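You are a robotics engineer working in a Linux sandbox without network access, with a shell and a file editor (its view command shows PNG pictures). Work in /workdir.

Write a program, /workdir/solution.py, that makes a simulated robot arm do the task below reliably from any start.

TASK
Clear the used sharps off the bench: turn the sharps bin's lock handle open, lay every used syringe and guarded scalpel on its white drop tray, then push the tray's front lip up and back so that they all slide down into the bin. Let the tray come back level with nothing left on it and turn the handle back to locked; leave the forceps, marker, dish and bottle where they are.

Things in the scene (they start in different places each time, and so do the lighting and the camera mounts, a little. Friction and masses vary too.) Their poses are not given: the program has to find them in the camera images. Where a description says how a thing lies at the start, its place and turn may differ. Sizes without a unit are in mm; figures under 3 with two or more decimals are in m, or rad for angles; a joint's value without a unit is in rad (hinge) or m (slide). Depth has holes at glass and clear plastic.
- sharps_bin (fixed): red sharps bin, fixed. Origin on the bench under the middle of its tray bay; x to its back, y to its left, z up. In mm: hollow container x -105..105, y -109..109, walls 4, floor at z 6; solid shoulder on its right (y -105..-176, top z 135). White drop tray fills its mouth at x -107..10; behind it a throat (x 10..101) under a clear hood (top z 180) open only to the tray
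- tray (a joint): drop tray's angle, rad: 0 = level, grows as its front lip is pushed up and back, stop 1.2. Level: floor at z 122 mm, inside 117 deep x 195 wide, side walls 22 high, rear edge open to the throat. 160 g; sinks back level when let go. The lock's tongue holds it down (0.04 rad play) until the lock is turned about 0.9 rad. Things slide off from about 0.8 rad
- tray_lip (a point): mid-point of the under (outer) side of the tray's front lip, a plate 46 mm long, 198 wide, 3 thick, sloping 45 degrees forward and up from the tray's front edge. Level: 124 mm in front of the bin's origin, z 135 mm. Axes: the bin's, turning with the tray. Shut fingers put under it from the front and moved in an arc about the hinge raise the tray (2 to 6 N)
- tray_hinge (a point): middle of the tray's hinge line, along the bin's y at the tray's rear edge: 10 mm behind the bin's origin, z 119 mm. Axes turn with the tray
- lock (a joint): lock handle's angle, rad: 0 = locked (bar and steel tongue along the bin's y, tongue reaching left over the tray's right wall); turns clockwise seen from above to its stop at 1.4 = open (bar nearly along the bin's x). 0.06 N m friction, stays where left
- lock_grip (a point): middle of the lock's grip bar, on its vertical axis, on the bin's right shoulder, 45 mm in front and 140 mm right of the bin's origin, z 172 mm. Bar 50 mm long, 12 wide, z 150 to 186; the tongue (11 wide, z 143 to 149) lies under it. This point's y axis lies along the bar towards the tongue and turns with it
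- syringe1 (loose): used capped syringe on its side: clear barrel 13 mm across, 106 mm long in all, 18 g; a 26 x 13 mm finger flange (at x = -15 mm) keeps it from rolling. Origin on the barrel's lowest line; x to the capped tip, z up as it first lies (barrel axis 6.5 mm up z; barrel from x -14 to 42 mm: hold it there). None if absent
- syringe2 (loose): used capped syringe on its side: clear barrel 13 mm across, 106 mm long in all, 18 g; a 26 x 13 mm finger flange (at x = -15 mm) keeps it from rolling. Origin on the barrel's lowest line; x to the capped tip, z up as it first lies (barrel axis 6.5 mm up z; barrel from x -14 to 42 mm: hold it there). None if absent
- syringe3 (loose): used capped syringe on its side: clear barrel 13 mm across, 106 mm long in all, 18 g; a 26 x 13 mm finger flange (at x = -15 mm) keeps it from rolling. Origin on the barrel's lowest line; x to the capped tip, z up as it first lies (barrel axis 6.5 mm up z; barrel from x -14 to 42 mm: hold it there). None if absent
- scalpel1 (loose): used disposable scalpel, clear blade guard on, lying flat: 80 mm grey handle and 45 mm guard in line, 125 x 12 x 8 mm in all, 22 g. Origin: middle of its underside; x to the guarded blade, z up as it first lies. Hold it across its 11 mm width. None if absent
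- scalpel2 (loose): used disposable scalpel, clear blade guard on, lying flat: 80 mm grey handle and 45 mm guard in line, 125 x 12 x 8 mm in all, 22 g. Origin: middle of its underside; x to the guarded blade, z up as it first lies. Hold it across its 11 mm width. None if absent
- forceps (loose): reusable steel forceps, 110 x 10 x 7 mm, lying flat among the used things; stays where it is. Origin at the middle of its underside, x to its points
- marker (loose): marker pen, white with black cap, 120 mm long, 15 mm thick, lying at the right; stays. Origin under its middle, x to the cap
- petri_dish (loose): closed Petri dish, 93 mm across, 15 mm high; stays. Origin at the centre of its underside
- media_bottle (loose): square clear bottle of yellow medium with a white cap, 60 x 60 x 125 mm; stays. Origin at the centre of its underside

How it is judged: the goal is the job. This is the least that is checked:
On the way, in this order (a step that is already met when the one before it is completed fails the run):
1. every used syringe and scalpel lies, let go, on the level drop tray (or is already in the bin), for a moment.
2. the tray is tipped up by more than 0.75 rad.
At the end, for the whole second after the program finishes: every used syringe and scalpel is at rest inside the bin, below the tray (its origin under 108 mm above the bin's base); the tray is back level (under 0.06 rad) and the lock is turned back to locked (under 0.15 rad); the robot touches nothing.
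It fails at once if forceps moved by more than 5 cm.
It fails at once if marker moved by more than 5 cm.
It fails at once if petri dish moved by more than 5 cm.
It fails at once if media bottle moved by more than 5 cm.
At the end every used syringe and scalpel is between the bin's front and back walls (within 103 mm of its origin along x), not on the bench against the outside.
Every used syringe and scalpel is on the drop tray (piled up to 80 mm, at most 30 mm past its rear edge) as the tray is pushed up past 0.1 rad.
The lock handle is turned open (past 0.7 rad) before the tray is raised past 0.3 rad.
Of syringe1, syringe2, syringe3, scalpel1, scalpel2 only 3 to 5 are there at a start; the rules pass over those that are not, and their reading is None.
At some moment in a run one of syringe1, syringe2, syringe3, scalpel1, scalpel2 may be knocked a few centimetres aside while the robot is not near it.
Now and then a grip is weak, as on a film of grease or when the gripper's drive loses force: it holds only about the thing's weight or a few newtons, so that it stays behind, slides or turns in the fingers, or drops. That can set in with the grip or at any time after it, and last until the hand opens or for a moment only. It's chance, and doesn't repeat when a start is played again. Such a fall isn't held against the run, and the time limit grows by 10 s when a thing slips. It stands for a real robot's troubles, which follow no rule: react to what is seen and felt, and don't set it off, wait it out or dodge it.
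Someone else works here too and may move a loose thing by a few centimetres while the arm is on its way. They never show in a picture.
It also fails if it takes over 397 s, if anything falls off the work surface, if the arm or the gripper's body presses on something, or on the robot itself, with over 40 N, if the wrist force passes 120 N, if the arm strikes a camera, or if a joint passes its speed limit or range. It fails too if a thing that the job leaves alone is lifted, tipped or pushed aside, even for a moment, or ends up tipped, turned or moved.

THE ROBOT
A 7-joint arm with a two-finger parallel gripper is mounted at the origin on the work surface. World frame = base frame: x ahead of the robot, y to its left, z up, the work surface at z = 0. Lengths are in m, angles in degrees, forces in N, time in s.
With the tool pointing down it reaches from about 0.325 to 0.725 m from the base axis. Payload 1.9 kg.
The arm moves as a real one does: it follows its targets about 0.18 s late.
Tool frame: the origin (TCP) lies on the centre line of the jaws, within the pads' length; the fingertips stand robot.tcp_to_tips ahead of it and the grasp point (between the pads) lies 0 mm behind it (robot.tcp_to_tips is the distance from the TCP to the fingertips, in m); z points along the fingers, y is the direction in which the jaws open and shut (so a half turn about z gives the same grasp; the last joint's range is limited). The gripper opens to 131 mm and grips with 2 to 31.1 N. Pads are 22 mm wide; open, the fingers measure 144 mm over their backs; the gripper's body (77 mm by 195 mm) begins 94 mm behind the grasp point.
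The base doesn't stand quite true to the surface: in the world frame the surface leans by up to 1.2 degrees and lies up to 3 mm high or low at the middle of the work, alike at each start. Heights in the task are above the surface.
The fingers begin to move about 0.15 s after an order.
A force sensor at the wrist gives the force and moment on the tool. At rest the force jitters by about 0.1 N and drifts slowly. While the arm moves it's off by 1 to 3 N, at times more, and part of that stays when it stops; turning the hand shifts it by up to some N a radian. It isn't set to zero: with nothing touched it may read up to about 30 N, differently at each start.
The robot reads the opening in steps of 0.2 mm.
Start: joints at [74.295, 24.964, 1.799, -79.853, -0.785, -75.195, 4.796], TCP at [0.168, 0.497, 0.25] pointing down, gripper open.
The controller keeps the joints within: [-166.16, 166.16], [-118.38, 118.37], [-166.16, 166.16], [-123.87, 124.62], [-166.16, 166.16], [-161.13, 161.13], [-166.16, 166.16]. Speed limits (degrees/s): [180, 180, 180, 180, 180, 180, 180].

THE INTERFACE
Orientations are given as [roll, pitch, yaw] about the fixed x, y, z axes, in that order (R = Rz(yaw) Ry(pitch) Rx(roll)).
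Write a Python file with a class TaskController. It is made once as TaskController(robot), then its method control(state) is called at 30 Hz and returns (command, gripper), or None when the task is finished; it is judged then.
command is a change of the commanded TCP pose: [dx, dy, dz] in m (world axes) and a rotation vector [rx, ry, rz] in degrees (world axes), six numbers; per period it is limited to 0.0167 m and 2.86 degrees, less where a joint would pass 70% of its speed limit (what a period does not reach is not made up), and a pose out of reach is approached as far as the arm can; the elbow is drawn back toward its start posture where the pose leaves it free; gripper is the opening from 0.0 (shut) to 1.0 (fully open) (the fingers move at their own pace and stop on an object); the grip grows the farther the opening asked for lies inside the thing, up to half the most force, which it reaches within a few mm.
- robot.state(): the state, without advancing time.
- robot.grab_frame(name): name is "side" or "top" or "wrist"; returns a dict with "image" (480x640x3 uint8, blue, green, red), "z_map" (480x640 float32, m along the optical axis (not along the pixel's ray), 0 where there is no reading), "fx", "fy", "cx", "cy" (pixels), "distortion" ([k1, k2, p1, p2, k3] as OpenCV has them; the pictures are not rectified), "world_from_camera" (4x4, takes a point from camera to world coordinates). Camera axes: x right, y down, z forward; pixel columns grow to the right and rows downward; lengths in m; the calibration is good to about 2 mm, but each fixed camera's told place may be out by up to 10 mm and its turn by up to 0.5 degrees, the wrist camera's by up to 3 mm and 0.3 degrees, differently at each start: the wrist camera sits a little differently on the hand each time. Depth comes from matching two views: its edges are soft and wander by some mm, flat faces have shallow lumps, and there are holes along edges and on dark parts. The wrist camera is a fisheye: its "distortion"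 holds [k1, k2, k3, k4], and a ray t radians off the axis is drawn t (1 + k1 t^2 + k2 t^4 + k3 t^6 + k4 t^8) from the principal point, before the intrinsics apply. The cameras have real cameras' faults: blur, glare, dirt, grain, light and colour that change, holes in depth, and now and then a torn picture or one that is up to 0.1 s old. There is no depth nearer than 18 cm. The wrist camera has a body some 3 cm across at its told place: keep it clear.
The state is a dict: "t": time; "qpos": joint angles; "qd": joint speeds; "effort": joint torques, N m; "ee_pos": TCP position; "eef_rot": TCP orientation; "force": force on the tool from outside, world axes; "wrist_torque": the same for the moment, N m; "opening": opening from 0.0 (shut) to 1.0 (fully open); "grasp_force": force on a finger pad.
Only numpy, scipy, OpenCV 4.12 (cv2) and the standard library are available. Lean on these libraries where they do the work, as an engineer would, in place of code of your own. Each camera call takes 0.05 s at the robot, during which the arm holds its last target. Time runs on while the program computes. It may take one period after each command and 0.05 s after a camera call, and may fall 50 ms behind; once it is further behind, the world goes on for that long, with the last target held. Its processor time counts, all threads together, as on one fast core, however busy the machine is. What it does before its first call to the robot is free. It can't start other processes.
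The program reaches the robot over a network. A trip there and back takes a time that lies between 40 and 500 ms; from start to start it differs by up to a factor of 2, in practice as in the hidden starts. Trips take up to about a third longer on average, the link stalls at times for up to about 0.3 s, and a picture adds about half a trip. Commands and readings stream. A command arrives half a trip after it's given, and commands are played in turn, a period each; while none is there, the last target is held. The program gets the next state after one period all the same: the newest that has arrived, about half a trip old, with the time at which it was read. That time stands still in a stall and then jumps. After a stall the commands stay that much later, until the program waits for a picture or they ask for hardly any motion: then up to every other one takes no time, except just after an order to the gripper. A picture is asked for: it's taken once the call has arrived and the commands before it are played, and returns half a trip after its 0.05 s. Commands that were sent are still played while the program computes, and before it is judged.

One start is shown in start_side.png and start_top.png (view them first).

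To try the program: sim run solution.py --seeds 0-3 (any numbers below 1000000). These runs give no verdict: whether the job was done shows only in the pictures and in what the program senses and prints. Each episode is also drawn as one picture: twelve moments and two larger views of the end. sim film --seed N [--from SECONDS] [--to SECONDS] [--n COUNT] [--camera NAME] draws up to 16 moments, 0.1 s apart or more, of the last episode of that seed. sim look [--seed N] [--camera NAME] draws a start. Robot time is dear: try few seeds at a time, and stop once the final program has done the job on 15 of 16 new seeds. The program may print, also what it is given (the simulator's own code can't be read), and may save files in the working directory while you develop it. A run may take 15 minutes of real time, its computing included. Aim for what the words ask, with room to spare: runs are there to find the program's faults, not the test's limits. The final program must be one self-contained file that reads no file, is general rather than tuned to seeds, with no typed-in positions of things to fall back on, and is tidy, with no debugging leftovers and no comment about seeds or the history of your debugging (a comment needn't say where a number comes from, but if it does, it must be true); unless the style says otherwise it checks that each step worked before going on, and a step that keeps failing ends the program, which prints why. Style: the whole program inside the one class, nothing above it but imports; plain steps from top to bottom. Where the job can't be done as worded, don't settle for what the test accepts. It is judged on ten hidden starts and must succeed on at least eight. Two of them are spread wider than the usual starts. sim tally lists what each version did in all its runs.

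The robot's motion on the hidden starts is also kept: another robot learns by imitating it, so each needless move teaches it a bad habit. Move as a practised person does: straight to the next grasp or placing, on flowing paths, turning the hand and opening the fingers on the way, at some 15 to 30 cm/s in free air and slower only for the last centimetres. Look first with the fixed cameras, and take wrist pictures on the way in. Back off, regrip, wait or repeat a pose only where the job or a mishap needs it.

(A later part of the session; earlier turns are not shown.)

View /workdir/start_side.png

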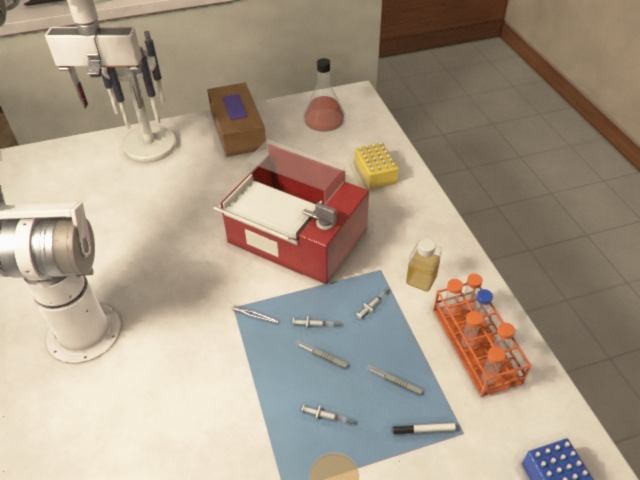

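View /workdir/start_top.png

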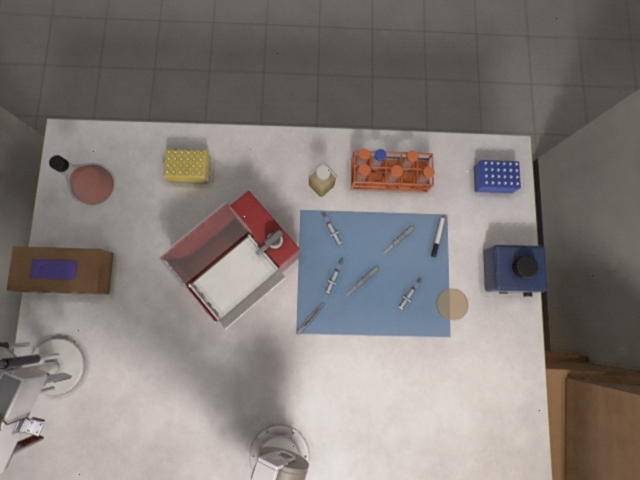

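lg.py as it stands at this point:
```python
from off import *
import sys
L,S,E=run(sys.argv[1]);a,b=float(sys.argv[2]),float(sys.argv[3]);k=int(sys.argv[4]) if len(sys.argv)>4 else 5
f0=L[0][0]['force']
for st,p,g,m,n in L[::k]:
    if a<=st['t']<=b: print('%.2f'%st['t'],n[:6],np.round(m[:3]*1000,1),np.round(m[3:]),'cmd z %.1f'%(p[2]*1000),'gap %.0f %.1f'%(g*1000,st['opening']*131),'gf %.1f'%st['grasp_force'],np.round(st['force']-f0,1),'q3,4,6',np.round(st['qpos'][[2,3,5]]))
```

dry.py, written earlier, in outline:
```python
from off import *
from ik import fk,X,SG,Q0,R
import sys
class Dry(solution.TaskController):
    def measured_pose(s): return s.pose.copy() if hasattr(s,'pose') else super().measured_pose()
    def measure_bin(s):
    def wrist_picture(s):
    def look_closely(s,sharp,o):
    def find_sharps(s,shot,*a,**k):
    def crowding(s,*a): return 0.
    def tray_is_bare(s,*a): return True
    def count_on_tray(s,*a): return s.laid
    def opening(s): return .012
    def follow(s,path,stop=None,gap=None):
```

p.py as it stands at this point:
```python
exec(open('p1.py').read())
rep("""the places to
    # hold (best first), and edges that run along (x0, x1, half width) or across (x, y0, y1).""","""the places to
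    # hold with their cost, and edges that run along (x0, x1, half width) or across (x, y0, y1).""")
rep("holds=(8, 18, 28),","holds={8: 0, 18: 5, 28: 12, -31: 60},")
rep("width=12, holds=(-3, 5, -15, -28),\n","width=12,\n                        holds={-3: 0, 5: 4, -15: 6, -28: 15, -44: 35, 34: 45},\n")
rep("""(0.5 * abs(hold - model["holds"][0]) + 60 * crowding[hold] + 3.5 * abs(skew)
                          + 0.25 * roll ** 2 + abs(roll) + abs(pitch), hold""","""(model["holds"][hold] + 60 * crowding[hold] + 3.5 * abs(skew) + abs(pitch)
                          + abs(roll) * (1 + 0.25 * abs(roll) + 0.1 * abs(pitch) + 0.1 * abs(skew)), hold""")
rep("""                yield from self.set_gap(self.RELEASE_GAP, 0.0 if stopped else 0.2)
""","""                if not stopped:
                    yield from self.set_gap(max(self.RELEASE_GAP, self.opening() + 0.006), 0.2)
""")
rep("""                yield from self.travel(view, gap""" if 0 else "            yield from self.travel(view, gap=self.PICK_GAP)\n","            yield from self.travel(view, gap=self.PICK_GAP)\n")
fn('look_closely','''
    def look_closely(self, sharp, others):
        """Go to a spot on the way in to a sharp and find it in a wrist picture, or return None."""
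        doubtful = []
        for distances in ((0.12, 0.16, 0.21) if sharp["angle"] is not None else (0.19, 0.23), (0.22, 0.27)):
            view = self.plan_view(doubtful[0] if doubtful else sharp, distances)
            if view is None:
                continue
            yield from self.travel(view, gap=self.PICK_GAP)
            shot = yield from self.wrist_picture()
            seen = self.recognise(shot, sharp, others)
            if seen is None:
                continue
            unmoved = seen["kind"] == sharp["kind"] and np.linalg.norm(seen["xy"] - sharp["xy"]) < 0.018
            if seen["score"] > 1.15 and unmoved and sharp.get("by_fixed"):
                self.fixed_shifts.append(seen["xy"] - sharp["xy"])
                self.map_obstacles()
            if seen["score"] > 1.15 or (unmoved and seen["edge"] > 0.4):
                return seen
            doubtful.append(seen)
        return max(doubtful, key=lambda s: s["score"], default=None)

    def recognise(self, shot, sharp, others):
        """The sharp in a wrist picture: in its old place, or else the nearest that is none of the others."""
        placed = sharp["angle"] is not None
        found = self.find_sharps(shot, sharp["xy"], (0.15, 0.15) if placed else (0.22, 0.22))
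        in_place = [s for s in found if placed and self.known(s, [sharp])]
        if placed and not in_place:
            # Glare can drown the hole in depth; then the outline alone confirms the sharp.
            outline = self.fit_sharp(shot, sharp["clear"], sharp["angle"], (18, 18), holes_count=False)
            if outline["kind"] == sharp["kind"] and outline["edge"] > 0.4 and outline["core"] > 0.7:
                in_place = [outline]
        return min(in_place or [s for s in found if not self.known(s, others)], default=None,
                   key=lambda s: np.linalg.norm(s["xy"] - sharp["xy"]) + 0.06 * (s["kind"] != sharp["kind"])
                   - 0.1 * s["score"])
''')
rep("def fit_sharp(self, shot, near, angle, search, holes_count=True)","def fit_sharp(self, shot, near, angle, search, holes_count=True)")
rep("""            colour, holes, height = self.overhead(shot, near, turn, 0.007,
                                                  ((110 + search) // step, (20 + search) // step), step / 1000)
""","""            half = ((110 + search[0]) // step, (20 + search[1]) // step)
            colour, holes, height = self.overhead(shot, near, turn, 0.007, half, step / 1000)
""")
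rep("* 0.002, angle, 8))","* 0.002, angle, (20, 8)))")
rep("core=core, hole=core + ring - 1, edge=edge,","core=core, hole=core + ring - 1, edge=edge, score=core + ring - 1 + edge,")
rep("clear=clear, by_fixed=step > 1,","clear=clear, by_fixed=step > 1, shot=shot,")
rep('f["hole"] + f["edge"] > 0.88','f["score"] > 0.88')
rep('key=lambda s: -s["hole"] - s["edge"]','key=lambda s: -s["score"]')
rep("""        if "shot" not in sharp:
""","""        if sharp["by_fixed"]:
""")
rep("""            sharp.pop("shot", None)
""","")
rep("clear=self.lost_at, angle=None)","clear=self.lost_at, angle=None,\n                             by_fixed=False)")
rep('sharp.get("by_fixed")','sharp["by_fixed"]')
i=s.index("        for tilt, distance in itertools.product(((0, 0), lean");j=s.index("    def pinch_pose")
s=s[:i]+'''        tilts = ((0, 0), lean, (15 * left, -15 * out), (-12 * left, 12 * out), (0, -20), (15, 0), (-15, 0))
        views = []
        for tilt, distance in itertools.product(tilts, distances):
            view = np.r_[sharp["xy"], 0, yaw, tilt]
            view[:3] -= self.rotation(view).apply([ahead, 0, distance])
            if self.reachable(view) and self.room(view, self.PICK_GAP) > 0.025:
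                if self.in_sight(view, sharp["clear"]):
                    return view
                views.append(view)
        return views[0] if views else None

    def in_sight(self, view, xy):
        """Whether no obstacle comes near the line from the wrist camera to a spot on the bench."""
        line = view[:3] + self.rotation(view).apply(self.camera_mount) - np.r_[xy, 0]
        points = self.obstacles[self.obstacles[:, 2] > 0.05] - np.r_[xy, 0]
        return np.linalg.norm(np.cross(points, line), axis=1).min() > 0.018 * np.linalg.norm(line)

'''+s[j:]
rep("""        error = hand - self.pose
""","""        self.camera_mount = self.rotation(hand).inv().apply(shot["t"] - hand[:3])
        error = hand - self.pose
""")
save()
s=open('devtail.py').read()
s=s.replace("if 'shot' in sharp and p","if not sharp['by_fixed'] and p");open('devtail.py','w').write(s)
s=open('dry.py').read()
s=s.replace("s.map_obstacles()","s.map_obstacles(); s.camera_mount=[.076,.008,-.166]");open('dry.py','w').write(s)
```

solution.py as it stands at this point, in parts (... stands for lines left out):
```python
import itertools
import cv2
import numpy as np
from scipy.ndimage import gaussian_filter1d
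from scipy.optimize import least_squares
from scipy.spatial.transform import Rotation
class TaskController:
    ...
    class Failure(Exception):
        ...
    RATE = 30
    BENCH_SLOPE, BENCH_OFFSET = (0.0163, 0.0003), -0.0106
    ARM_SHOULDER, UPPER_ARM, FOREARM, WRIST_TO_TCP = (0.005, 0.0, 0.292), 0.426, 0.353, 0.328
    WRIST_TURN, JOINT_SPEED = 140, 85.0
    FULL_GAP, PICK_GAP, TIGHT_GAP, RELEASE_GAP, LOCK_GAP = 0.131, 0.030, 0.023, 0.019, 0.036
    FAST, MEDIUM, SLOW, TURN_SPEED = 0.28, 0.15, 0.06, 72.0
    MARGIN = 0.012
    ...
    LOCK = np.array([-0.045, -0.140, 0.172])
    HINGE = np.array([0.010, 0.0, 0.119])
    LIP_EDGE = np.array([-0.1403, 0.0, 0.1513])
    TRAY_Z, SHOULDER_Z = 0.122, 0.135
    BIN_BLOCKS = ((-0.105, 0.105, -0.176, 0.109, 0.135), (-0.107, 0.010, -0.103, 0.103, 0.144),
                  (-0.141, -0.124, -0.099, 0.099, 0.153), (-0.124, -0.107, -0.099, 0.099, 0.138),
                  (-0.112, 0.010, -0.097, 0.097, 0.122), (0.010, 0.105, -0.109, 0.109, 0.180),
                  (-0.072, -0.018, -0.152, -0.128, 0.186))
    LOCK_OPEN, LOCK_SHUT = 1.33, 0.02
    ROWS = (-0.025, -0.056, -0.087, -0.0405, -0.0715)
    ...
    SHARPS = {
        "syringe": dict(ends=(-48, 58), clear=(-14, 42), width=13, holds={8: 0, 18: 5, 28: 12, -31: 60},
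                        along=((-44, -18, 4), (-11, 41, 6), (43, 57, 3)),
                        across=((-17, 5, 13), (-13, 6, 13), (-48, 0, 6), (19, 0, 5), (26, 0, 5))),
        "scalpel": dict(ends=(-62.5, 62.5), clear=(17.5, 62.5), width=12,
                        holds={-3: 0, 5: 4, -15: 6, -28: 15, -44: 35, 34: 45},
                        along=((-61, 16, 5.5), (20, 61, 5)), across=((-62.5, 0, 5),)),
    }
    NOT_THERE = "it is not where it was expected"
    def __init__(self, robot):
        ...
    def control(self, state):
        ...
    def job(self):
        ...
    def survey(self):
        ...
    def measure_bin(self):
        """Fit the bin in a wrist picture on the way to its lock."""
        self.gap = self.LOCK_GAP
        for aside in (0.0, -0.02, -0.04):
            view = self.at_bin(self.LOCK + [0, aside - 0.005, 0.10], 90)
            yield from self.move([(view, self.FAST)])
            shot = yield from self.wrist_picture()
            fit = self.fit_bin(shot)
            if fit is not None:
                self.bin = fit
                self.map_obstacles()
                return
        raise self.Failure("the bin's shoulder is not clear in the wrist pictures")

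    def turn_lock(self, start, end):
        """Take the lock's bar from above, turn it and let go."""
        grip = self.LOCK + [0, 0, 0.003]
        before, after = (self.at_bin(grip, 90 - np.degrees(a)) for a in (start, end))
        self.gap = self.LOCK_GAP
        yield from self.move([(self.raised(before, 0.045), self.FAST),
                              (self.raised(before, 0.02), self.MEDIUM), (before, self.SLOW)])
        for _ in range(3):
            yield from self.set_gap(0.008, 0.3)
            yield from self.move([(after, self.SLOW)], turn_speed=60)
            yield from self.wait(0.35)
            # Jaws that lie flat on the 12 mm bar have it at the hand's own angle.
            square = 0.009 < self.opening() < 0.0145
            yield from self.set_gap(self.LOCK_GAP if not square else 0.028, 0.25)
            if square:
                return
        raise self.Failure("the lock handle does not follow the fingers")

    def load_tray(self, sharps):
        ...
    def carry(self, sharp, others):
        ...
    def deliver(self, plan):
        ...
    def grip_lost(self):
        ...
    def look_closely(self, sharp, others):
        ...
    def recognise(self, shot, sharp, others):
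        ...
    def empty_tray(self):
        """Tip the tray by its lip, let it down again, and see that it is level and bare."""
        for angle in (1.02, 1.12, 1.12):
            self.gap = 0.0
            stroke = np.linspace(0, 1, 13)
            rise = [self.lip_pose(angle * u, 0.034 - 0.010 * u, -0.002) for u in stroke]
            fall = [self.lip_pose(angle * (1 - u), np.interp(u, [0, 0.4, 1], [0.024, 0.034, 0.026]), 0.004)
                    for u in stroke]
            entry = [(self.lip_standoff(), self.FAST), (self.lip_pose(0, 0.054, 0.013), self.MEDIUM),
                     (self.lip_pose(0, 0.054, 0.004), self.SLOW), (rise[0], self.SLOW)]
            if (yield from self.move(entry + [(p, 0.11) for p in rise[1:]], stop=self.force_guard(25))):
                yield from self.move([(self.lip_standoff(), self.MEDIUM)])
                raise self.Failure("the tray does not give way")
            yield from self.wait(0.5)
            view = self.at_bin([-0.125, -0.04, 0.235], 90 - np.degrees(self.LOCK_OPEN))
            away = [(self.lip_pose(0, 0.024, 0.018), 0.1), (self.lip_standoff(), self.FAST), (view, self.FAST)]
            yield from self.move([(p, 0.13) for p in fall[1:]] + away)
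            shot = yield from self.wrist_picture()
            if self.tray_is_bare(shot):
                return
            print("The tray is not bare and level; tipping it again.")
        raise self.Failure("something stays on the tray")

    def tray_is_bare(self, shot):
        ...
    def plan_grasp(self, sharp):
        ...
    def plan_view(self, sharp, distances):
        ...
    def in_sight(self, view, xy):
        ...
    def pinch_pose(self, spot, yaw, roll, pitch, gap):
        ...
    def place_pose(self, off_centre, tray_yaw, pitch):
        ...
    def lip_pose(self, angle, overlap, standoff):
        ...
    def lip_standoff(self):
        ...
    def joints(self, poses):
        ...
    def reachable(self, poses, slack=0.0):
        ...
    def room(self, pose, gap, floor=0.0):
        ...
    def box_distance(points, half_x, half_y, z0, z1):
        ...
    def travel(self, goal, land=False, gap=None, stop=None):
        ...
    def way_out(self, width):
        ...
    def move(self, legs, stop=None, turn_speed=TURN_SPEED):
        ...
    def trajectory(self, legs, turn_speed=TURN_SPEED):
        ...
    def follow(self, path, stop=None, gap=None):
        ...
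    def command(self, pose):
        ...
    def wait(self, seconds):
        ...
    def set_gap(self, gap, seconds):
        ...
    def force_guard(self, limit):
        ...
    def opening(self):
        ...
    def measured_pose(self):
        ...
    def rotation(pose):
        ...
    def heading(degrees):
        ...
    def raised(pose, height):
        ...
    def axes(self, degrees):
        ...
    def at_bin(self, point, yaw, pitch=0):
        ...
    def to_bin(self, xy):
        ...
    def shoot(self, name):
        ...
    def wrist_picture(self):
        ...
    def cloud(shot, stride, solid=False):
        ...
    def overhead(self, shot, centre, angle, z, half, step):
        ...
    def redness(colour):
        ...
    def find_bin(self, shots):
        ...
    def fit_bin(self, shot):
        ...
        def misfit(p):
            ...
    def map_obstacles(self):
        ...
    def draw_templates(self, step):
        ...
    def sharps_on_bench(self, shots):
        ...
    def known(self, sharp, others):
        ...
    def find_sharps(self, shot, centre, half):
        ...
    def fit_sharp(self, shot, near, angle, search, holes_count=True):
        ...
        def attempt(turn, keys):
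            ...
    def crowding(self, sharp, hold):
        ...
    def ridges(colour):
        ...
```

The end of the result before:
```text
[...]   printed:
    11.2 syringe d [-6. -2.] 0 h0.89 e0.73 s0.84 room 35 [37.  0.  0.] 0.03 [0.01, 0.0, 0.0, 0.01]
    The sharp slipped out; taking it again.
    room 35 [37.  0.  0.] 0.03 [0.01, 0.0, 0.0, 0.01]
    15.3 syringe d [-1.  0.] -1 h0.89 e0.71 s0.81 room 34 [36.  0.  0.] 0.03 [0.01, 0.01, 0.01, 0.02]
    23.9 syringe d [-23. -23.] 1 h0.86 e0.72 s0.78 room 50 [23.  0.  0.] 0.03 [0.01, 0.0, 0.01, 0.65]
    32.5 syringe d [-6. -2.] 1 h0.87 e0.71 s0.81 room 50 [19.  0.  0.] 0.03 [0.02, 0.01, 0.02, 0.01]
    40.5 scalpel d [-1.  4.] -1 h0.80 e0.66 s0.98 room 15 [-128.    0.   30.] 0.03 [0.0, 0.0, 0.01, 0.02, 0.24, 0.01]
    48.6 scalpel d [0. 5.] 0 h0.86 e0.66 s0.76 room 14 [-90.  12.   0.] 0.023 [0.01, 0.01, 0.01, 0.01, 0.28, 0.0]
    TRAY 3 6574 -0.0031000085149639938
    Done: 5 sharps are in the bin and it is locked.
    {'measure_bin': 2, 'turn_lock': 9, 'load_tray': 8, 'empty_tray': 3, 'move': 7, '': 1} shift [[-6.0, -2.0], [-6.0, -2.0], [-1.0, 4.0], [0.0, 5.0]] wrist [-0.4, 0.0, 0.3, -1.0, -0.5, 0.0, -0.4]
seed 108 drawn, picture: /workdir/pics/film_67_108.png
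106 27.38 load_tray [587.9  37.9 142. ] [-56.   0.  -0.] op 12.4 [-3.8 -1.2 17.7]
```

```bash
cd /workdir; python3 lg.py 106 31.6 32.6 3 | cut -c1-110; python3 lg.py 106 35.5 36.5 3 | cut -c1-110; cat > p.py <<'E'
exec(open('p1.py').read())
rep("""            view = self.at_bin(self.LOCK + [0, aside - 0.005, 0.10], 90)
            yield from self.move([(view, self.FAST)])
""","""            above = self.at_bin(self.LOCK + [0, aside - 0.005, 0.10], 90)
            views = [above + [0, 0, 0, 0, roll, 0] for roll in (0, -6, -12, -18)]
            yield from self.move([(next(filter(self.reachable, views), views[-1]), self.FAST)])
""")
rep("""            yield from self.wait(0.35)
            # Jaws that lie flat on the 12 mm bar have it at the hand's own angle.
            square = 0.009 < self.opening() < 0.0145
            yield from self.set_gap(self.LOCK_GAP if not square else 0.028, 0.25)
""","""            turned = yield from self.wait(2.0, lambda: abs(self.measured_pose()[3] - after[3]) < 3)
            # Jaws that lie flat on the 12 mm bar have it at the hand's own angle.
            square = turned and 0.009 < self.opening() < 0.0145
            yield from self.set_gap(self.PICK_GAP, 0.2 if square else 0.5)
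""")
fn('wait','''
    def wait(self, seconds, until=None):
        """Hold still; return True as soon as `until` is met."""
        for _ in range(round(seconds * self.RATE)):
            if until and until():
                return True
            yield self.command(self.pose)
        return False
''')
rep("""                yield from self.move([(self.lip_standoff(), self.MEDIUM)])
                raise self.Failure("the tray does not give way")
            yield from self.wait(0.5)
""","""                print("The tray resists; letting it down.")
                fall = [pose for pose in fall[:-1] if pose[2] < self.pose[2]] + fall[-1:]
            else:
                yield from self.wait(0.5)
""")
rep("for p in fall[1:]] + away","for p in fall] + away")
rep("""np.interp(u, [0, 0.4, 1], [0.024, 0.034, 0.026]), 0.004)
                    for u in stroke]""","""np.interp(u, [0, 0.4, 1], [0.024, 0.034, 0.026]), 0.004)
                    for u in stroke[1:]]""")
rep("""            shot = yield from self.wrist_picture()
            if self.tray_is_bare(shot):""","""            if self.tray_is_bare((yield from self.wrist_picture())):""")
save()
E
python3 p.py
cat > wide.py <<'E'
from dry import *
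import io,contextlib
from multiprocessing import Pool
def one(k):
    rng=np.random.default_rng(k);d=pickle.load(open('data/s%d.pkl'%(k%40),'rb'))
    class W(Dry):
        def survey(s):
            super().survey();x,y=s.to_bin(s.clutter[:,:2]).T;s.clutter=s.clutter[~((abs(x+.018)<.15)&(abs(y+.033)<.17))]
            s.bin=np.array([rng.uniform(.43,.69),rng.uniform(.08,.39),rng.uniform(15,52)]);s.map_obstacles();out=[]
            while len(out)<4:
                xy=rng.uniform([.3,-.48],[.73,.03]);a=rng.uniform(0,360);kind=rng.choice(['syringe','scalpel'])
                ln=xy+np.outer(np.linspace(-.06,.06,7),s.heading(a));O=s.obstacles[s.obstacles[:,2]>.04][:,:2]
                if .33<np.hypot(*xy)<.75 and np.linalg.norm(O[:,None]-ln,axis=2).min()>.025:
                    out.append(dict(kind=kind,xy=xy,clear=xy+np.mean(s.SHARPS[kind]['clear'])/1000*s.heading(a),angle=a,by_fixed=True,score=1.5,edge=.6))
            return out
    c=W(Fake(d));c.segs=[];c.t0=time.process_time();P=[];o=io.StringIO()
    with contextlib.redirect_stdout(o):
        while c.control(d['state']) is not None: P.append(c.pose)
    P=np.array(P);Q=ikrun(c,P);qd=(abs(np.diff(Q[3:],axis=0)).max(0)*30)
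    msg=[l for l in o.getvalue().split('\n') if l and not l.startswith(('Done','Only'))]
    return '%d bin %s q4 %.0f %.0f q6 %.0f q7 %.0f %.0f qd %.0f@%d t %.1f %s'%(k,c.bin.round(2),Q[:,3].min(),Q[:,3].max(),Q[:,5].max(),Q[:,6].min(),Q[:,6].max(),qd.max(),qd.argmax()+1,max(x[3] for x in c.segs),msg)
if __name__=='__main__':
    for r in Pool(4).map(one,range(60)): print(r)
E
OMP_NUM_THREADS=1 python3 wide.py
```

```text
31.66 load_t [ 485.2 -344.4   17.2] [-46.  -0.   0.] cmd z 11.7 gap 0 30.0 gf 0.0 [ 0.9 -1.8  0.3] q3,4,6 [  1
31.75 load_t [ 485.3 -344.4   14.2] [-46.  -0.  -0.] cmd z 11.7 gap 0 30.0 gf 0.0 [ 1.1 -1.4  0.6] q3,4,6 [  2
31.85 load_t [ 485.3 -344.5   12.6] [-46.  -0.  -0.] cmd z 11.7 gap 0 30.0 gf 0.0 [ 1.2 -1.2  0.1] q3,4,6 [  2
31.95 load_t [ 485.4 -344.5   12. ] [-46.   0.  -0.] cmd z 12.6 gap 0 30.0 gf 0.0 [ 1.2 -1.5  0.5] q3,4,6 [  2
32.05 load_t [ 485.3 -344.5   11.8] [-46.   0.  -0.] cmd z 16.6 gap 0 18.3 gf 0.0 [ 1.  -1.7  0.5] q3,4,6 [  2
32.16 load_t [ 485.3 -344.5   11.7] [-46.   0.  -0.] cmd z 26.7 gap 0 12.4 gf 15.5 [ 1.1 -1.6  0.9] q3,4,6 [  
32.26 load_t [ 485.3 -344.5   11.7] [-46.  -0.  -0.] cmd z 42.9 gap 0 12.4 gf 15.6 [ 1.1 -1.6  1.6] q3,4,6 [  
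32.35 load_t [ 485.1 -344.4   11.4] [-46.  -0.   0.] cmd z 60.3 gap 0 12.8 gf 1.2 [ 1.4 -1.9 -0.1] q3,4,6 [  2
32.45 load_t [ 484.2 -343.7   13.1] [-46.  -0.   0.] cmd z 75.0 gap 0 12.8 gf 1.0 [ 0.7 -1.9 -0.7] q3,4,6 [  2
32.55 load_t [ 483.8 -343.4   20.5] [-46.  -0.   0.] cmd z 86.7 gap 0 8.7 gf 0.5 [ 0.7 -1.8  0.1] q3,4,6 [  2.
35.56 load_t [ 483.6 -344.1   21.8] [-46.   0.  -0.] cmd z 11.7 gap 0 30.0 gf 0.0 [ 1.3 -1.3  0.2] q3,4,6 [  2
35.66 load_t [ 483.5 -344.1   16.6] [-46.  -0.  -0.] cmd z 11.7 gap 0 30.0 gf 0.0 [ 1.4 -1.2  0.1] q3,4,6 [  2
35.77 load_t [ 483.5 -344.1   13.7] [-46.  -0.  -0.] cmd z 11.7 gap 0 30.0 gf 0.0 [ 1.5 -1.3  0.3] q3,4,6 [  2
35.87 load_t [ 483.6 -344.2   12.6] [-46.   0.  -0.] cmd z 11.8 gap 0 30.0 gf 0.0 [ 1.  -1.5  0.3] q3,4,6 [  2
35.96 load_t [ 483.5 -344.2   12.2] [-46.   0.  -0.] cmd z 13.4 gap 0 28.5 gf 0.0 [ 1.1 -1.6  0.5] q3,4,6 [  2
36.06 load_t [ 483.5 -344.2   12. ] [-46.  -0.  -0.] cmd z 19.1 gap 0 12.6 gf 16.6 [ 0.9 -1.9  1.3] q3,4,6 [  
36.17 load_t [ 483.5 -344.2   12. ] [-46.   0.  -0.] cmd z 31.6 gap 0 12.4 gf 15.5 [ 1.1 -1.6  1. ] q3,4,6 [  
36.26 load_t [ 483.5 -344.2   11.9] [-46.   0.  -0.] cmd z 48.8 gap 0 12.6 gf 6.5 [ 1.1 -1.6  0.8] q3,4,6 [  2
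36.37 load_t [ 483.  -343.8   11.9] [-46.  -0.   0.] cmd z 65.6 gap 0 12.8 gf 0.6 [ 1.3 -1.4 -0.1] q3,4,6 [  2
36.45 load_t [ 482.1 -343.2   14.5] [-46.  -0.   0.] cmd z 79.1 gap 0 12.8 gf 0.5 [ 0.9 -2.   0.2] q3,4,6 [  3
0 bin [ 0.6   0.16 16.52] q4 -122 -41 q6 -24 q7 -101 93 qd 82@6 t 0.9 []
1 bin [ 0.56  0.37 20.33] q4 -117 -55 q6 -22 q7 -83 119 qd 82@6 t 1.0 []
2 bin [ 0.5   0.17 45.13] q4 -122 -61 q6 -35 q7 -126 75 qd 88@7 t 1.0 []
3 bin [ 0.45  0.15 44.65] q4 -126 -54 q6 -27 q7 -128 72 qd 86@7 t 0.9 []
4 bin [ 0.68  0.24 51.12] q4 -102 123 q6 -74 q7 -194 57 qd 3008@4 t 0.9 []
5 bin [ 0.64  0.33 34.07] q4 -109 -33 q6 -24 q7 -104 89 qd 84@6 t 1.1 []
6 bin [ 0.57  0.19 28.66] q4 -123 -41 q6 -25 q7 -110 126 qd 86@7 t 1.0 []
7 bin [ 0.59  0.36 43.7 ] q4 -112 -38 q6 -24 q7 -110 86 qd 83@6 t 0.9 []
8 bin [ 0.52  0.39 26.79] q4 -120 -46 q6 -23 q7 -110 107 qd 81@6 t 0.9 []
9 bin [ 0.66  0.17 37.32] q4 -111 -33 q6 -26 q7 -120 73 qd 84@7 t 1.1 []
10 bin [ 0.68  0.14 45.65] q4 -114 -3 q6 -31 q7 -131 58 qd 709@3 t 1.0 []
11 bin [ 0.46  0.23 37.26] q4 -123 -80 q6 -34 q7 -112 111 qd 77@7 t 1.1 []
12 bin [ 0.5   0.37 22.  ] q4 -124 -72 q6 -22 q7 -83 138 qd 91@7 t 1.0 []
13 bin [ 0.65  0.35 45.01] q4 -119 -2 q6 -25 q7 -115 78 qd 585@3 t 1.0 []
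14 bin [ 0.65  0.19 41.  ] q4 -111 -34 q6 -27 q7 -122 80 qd 85@7 t 0.9 []
15 bin [ 0.61  0.33 27.74] q4 -117 -49 q6 -24 q7 -96 109 qd 85@6 t 1.0 []
16 bin [ 0.58  0.21 18.48] q4 -123 -71 q6 -24 q7 -98 101 qd 85@7 t 1.0 []
17 bin [ 0.65  0.13 35.64] q4 -113 -38 q6 -26 q7 -122 82 qd 86@7 t 0.9 []
18 bin [ 0.53  0.3  25.39] q4 -123 -65 q6 -24 q7 -95 120 qd 82@7 t 1.0 []
19 bin [ 0.54  0.37 25.13] q4 -119 -64 q6 -24 q7 -88 111 qd 82@6 t 0.9 []
20 bin [ 0.5   0.22 19.5 ] q4 -123 -63 q6 -32 q7 -97 109 qd 89@7 t 0.9 []
21 bin [ 0.63  0.27 41.26] q4 -121 -35 q6 -24 q7 -116 94 qd 82@6 t 0.8 []
22 bin [ 0.53  0.14 18.28] q4 -123 -46 q6 -34 q7 -105 93 qd 88@7 t 1.0 []
23 bin [ 0.61  0.28 19.76] q4 -122 -55 q6 -24 q7 -93 128 qd 84@6 t 0.8 []
24 bin [ 0.52  0.21 36.27] q4 -122 -60 q6 -34 q7 -115 78 qd 85@7 t 1.0 []
25 bin [ 0.47  0.08 23.01] q4 -150 -50 q6 -8 q7 -128 96 qd 112@7 t 0.9 []
26 bin [ 0.56  0.15 17.5 ] q4 -126 -71 q6 -8 q7 -112 121 qd 115@7 t 0.9 []
27 bin [ 0.61  0.18 19.48] q4 -120 -63 q6 -24 q7 -102 94 qd 83@6 t 1.0 []
28 bin [ 0.65  0.35 43.33] q4 -111 20 q6 -24 q7 -124 97 qd 974@4 t 0.9 []
29 bin [ 0.44  0.24 34.21] q4 -126 -58 q6 -41 q7 -109 93 qd 75@7 t 0.9 []
30 bin [ 0.49  0.21 18.41] q4 -124 -80 q6 -31 q7 -97 133 qd 73@7 t 0.9 []
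31 bin [ 0.66  0.1  39.89] q4 -119 -25 q6 -32 q7 -128 85 qd 86@7 t 1.0 []
32 bin [ 0.47  0.26 28.95] q4 -123 -80 q6 -33 q7 -102 97 qd 89@7 t 0.9 []
33 bin [ 0.55  0.26 48.6 ] q4 -120 -58 q6 -25 q7 -122 72 qd 88@7 t 0.9 []
34 bin [ 0.43  0.35 23.98] q4 -125 -61 q6 -32 q7 -85 123 qd 84@7 t 0.9 []
35 bin [ 0.52  0.22 49.6 ] q4 -121 -68 q6 -31 q7 -125 72 qd 88@7 t 0.9 []
36 bin [ 0.48  0.2  48.07] q4 -123 -76 q6 -38 q7 -125 93 qd 87@7 t 1.0 []
37 bin [ 0.61  0.29 17.55] q4 -116 -35 q6 -23 q7 -132 111 qd 84@6 t 0.9 []
38 bin [ 0.56  0.16 41.65] q4 -120 -63 q6 -29 q7 -125 72 qd 88@7 t 0.9 []
39 bin [ 0.56  0.25 20.03] q4 -123 -59 q6 -23 q7 -95 102 qd 86@7 t 0.9 []
40 bin [ 0.62  0.29 49.85] q4 -118 -27 q6 -27 q7 -125 66 qd 86@7 t 0.9 []
41 bin [ 0.68  0.32 19.66] q4 -107 -28 q6 -24 q7 -91 110 qd 85@6 t 1.0 []
42 bin [ 0.63  0.22 46.77] q4 -120 -33 q6 -29 q7 -125 151 qd 85@7 t 1.0 []
43 bin [ 0.6   0.09 15.74] q4 -123 -46 q6 -24 q7 -107 94 qd 83@7 t 1.0 []
44 bin [ 0.46  0.16 30.01] q4 -127 -35 q6 -34 q7 -114 102 qd 90@7 t 0.9 []
45 bin [ 0.58  0.24 43.26] q4 -118 -51 q6 -23 q7 -118 97 qd 87@7 t 1.1 []
46 bin [ 0.67  0.1  25.09] q4 -118 -42 q6 -24 q7 -114 103 qd 82@7 t 1.0 []
47 bin [ 0.62  0.31 32.21] q4 -119 -42 q6 -23 q7 -103 90 qd 91@7 t 0.9 []
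48 bin [ 0.53  0.26 34.01] q4 -123 -72 q6 -26 q7 -107 105 qd 87@7 t 1.0 []
49 bin [ 0.52  0.26 29.5 ] q4 -123 -53 q6 -27 q7 -103 107 qd 85@7 t 1.1 []
50 bin [ 0.63  0.34 35.27] q4 -121 -33 q6 -24 q7 -104 90 qd 84@6 t 1.1 []
51 bin [ 0.68  0.18 24.43] q4 -119 -39 q6 -25 q7 -108 82 qd 83@6 t 1.3 []
52 bin [ 0.59  0.26 34.22] q4 -120 -40 q6 -24 q7 -109 84 qd 84@7 t 1.0 []
53 bin [ 0.43  0.3  27.25] q4 -124 -40 q6 -27 q7 -94 120 qd 87@7 t 1.1 []
54 bin [ 0.49  0.24 17.95] q4 -124 -50 q6 -36 q7 -93 106 qd 85@7 t 1.0 []
55 bin [ 0.65  0.35 23.08] q4 -115 -33 q6 -23 q7 -91 104 qd 85@6 t 1.1 []
56 bin [ 0.62  0.09 51.29] q4 -121 -35 q6 -37 q7 -140 72 qd 86@7 t 0.9 []
57 bin [ 0.61  0.23 46.13] q4 -114 -43 q6 -27 q7 -123 69 qd 87@7 t 1.0 []
58 bin [ 0.51  0.35 23.99] q4 -122 -68 q6 -24 q7 -87 110 qd 85@7 t 1.3 []
59 bin [ 0.58  0.34 19.33] q4 -120 -57 q6 -22 q7 -87 131 qd 83@6 t 1.1 []
```

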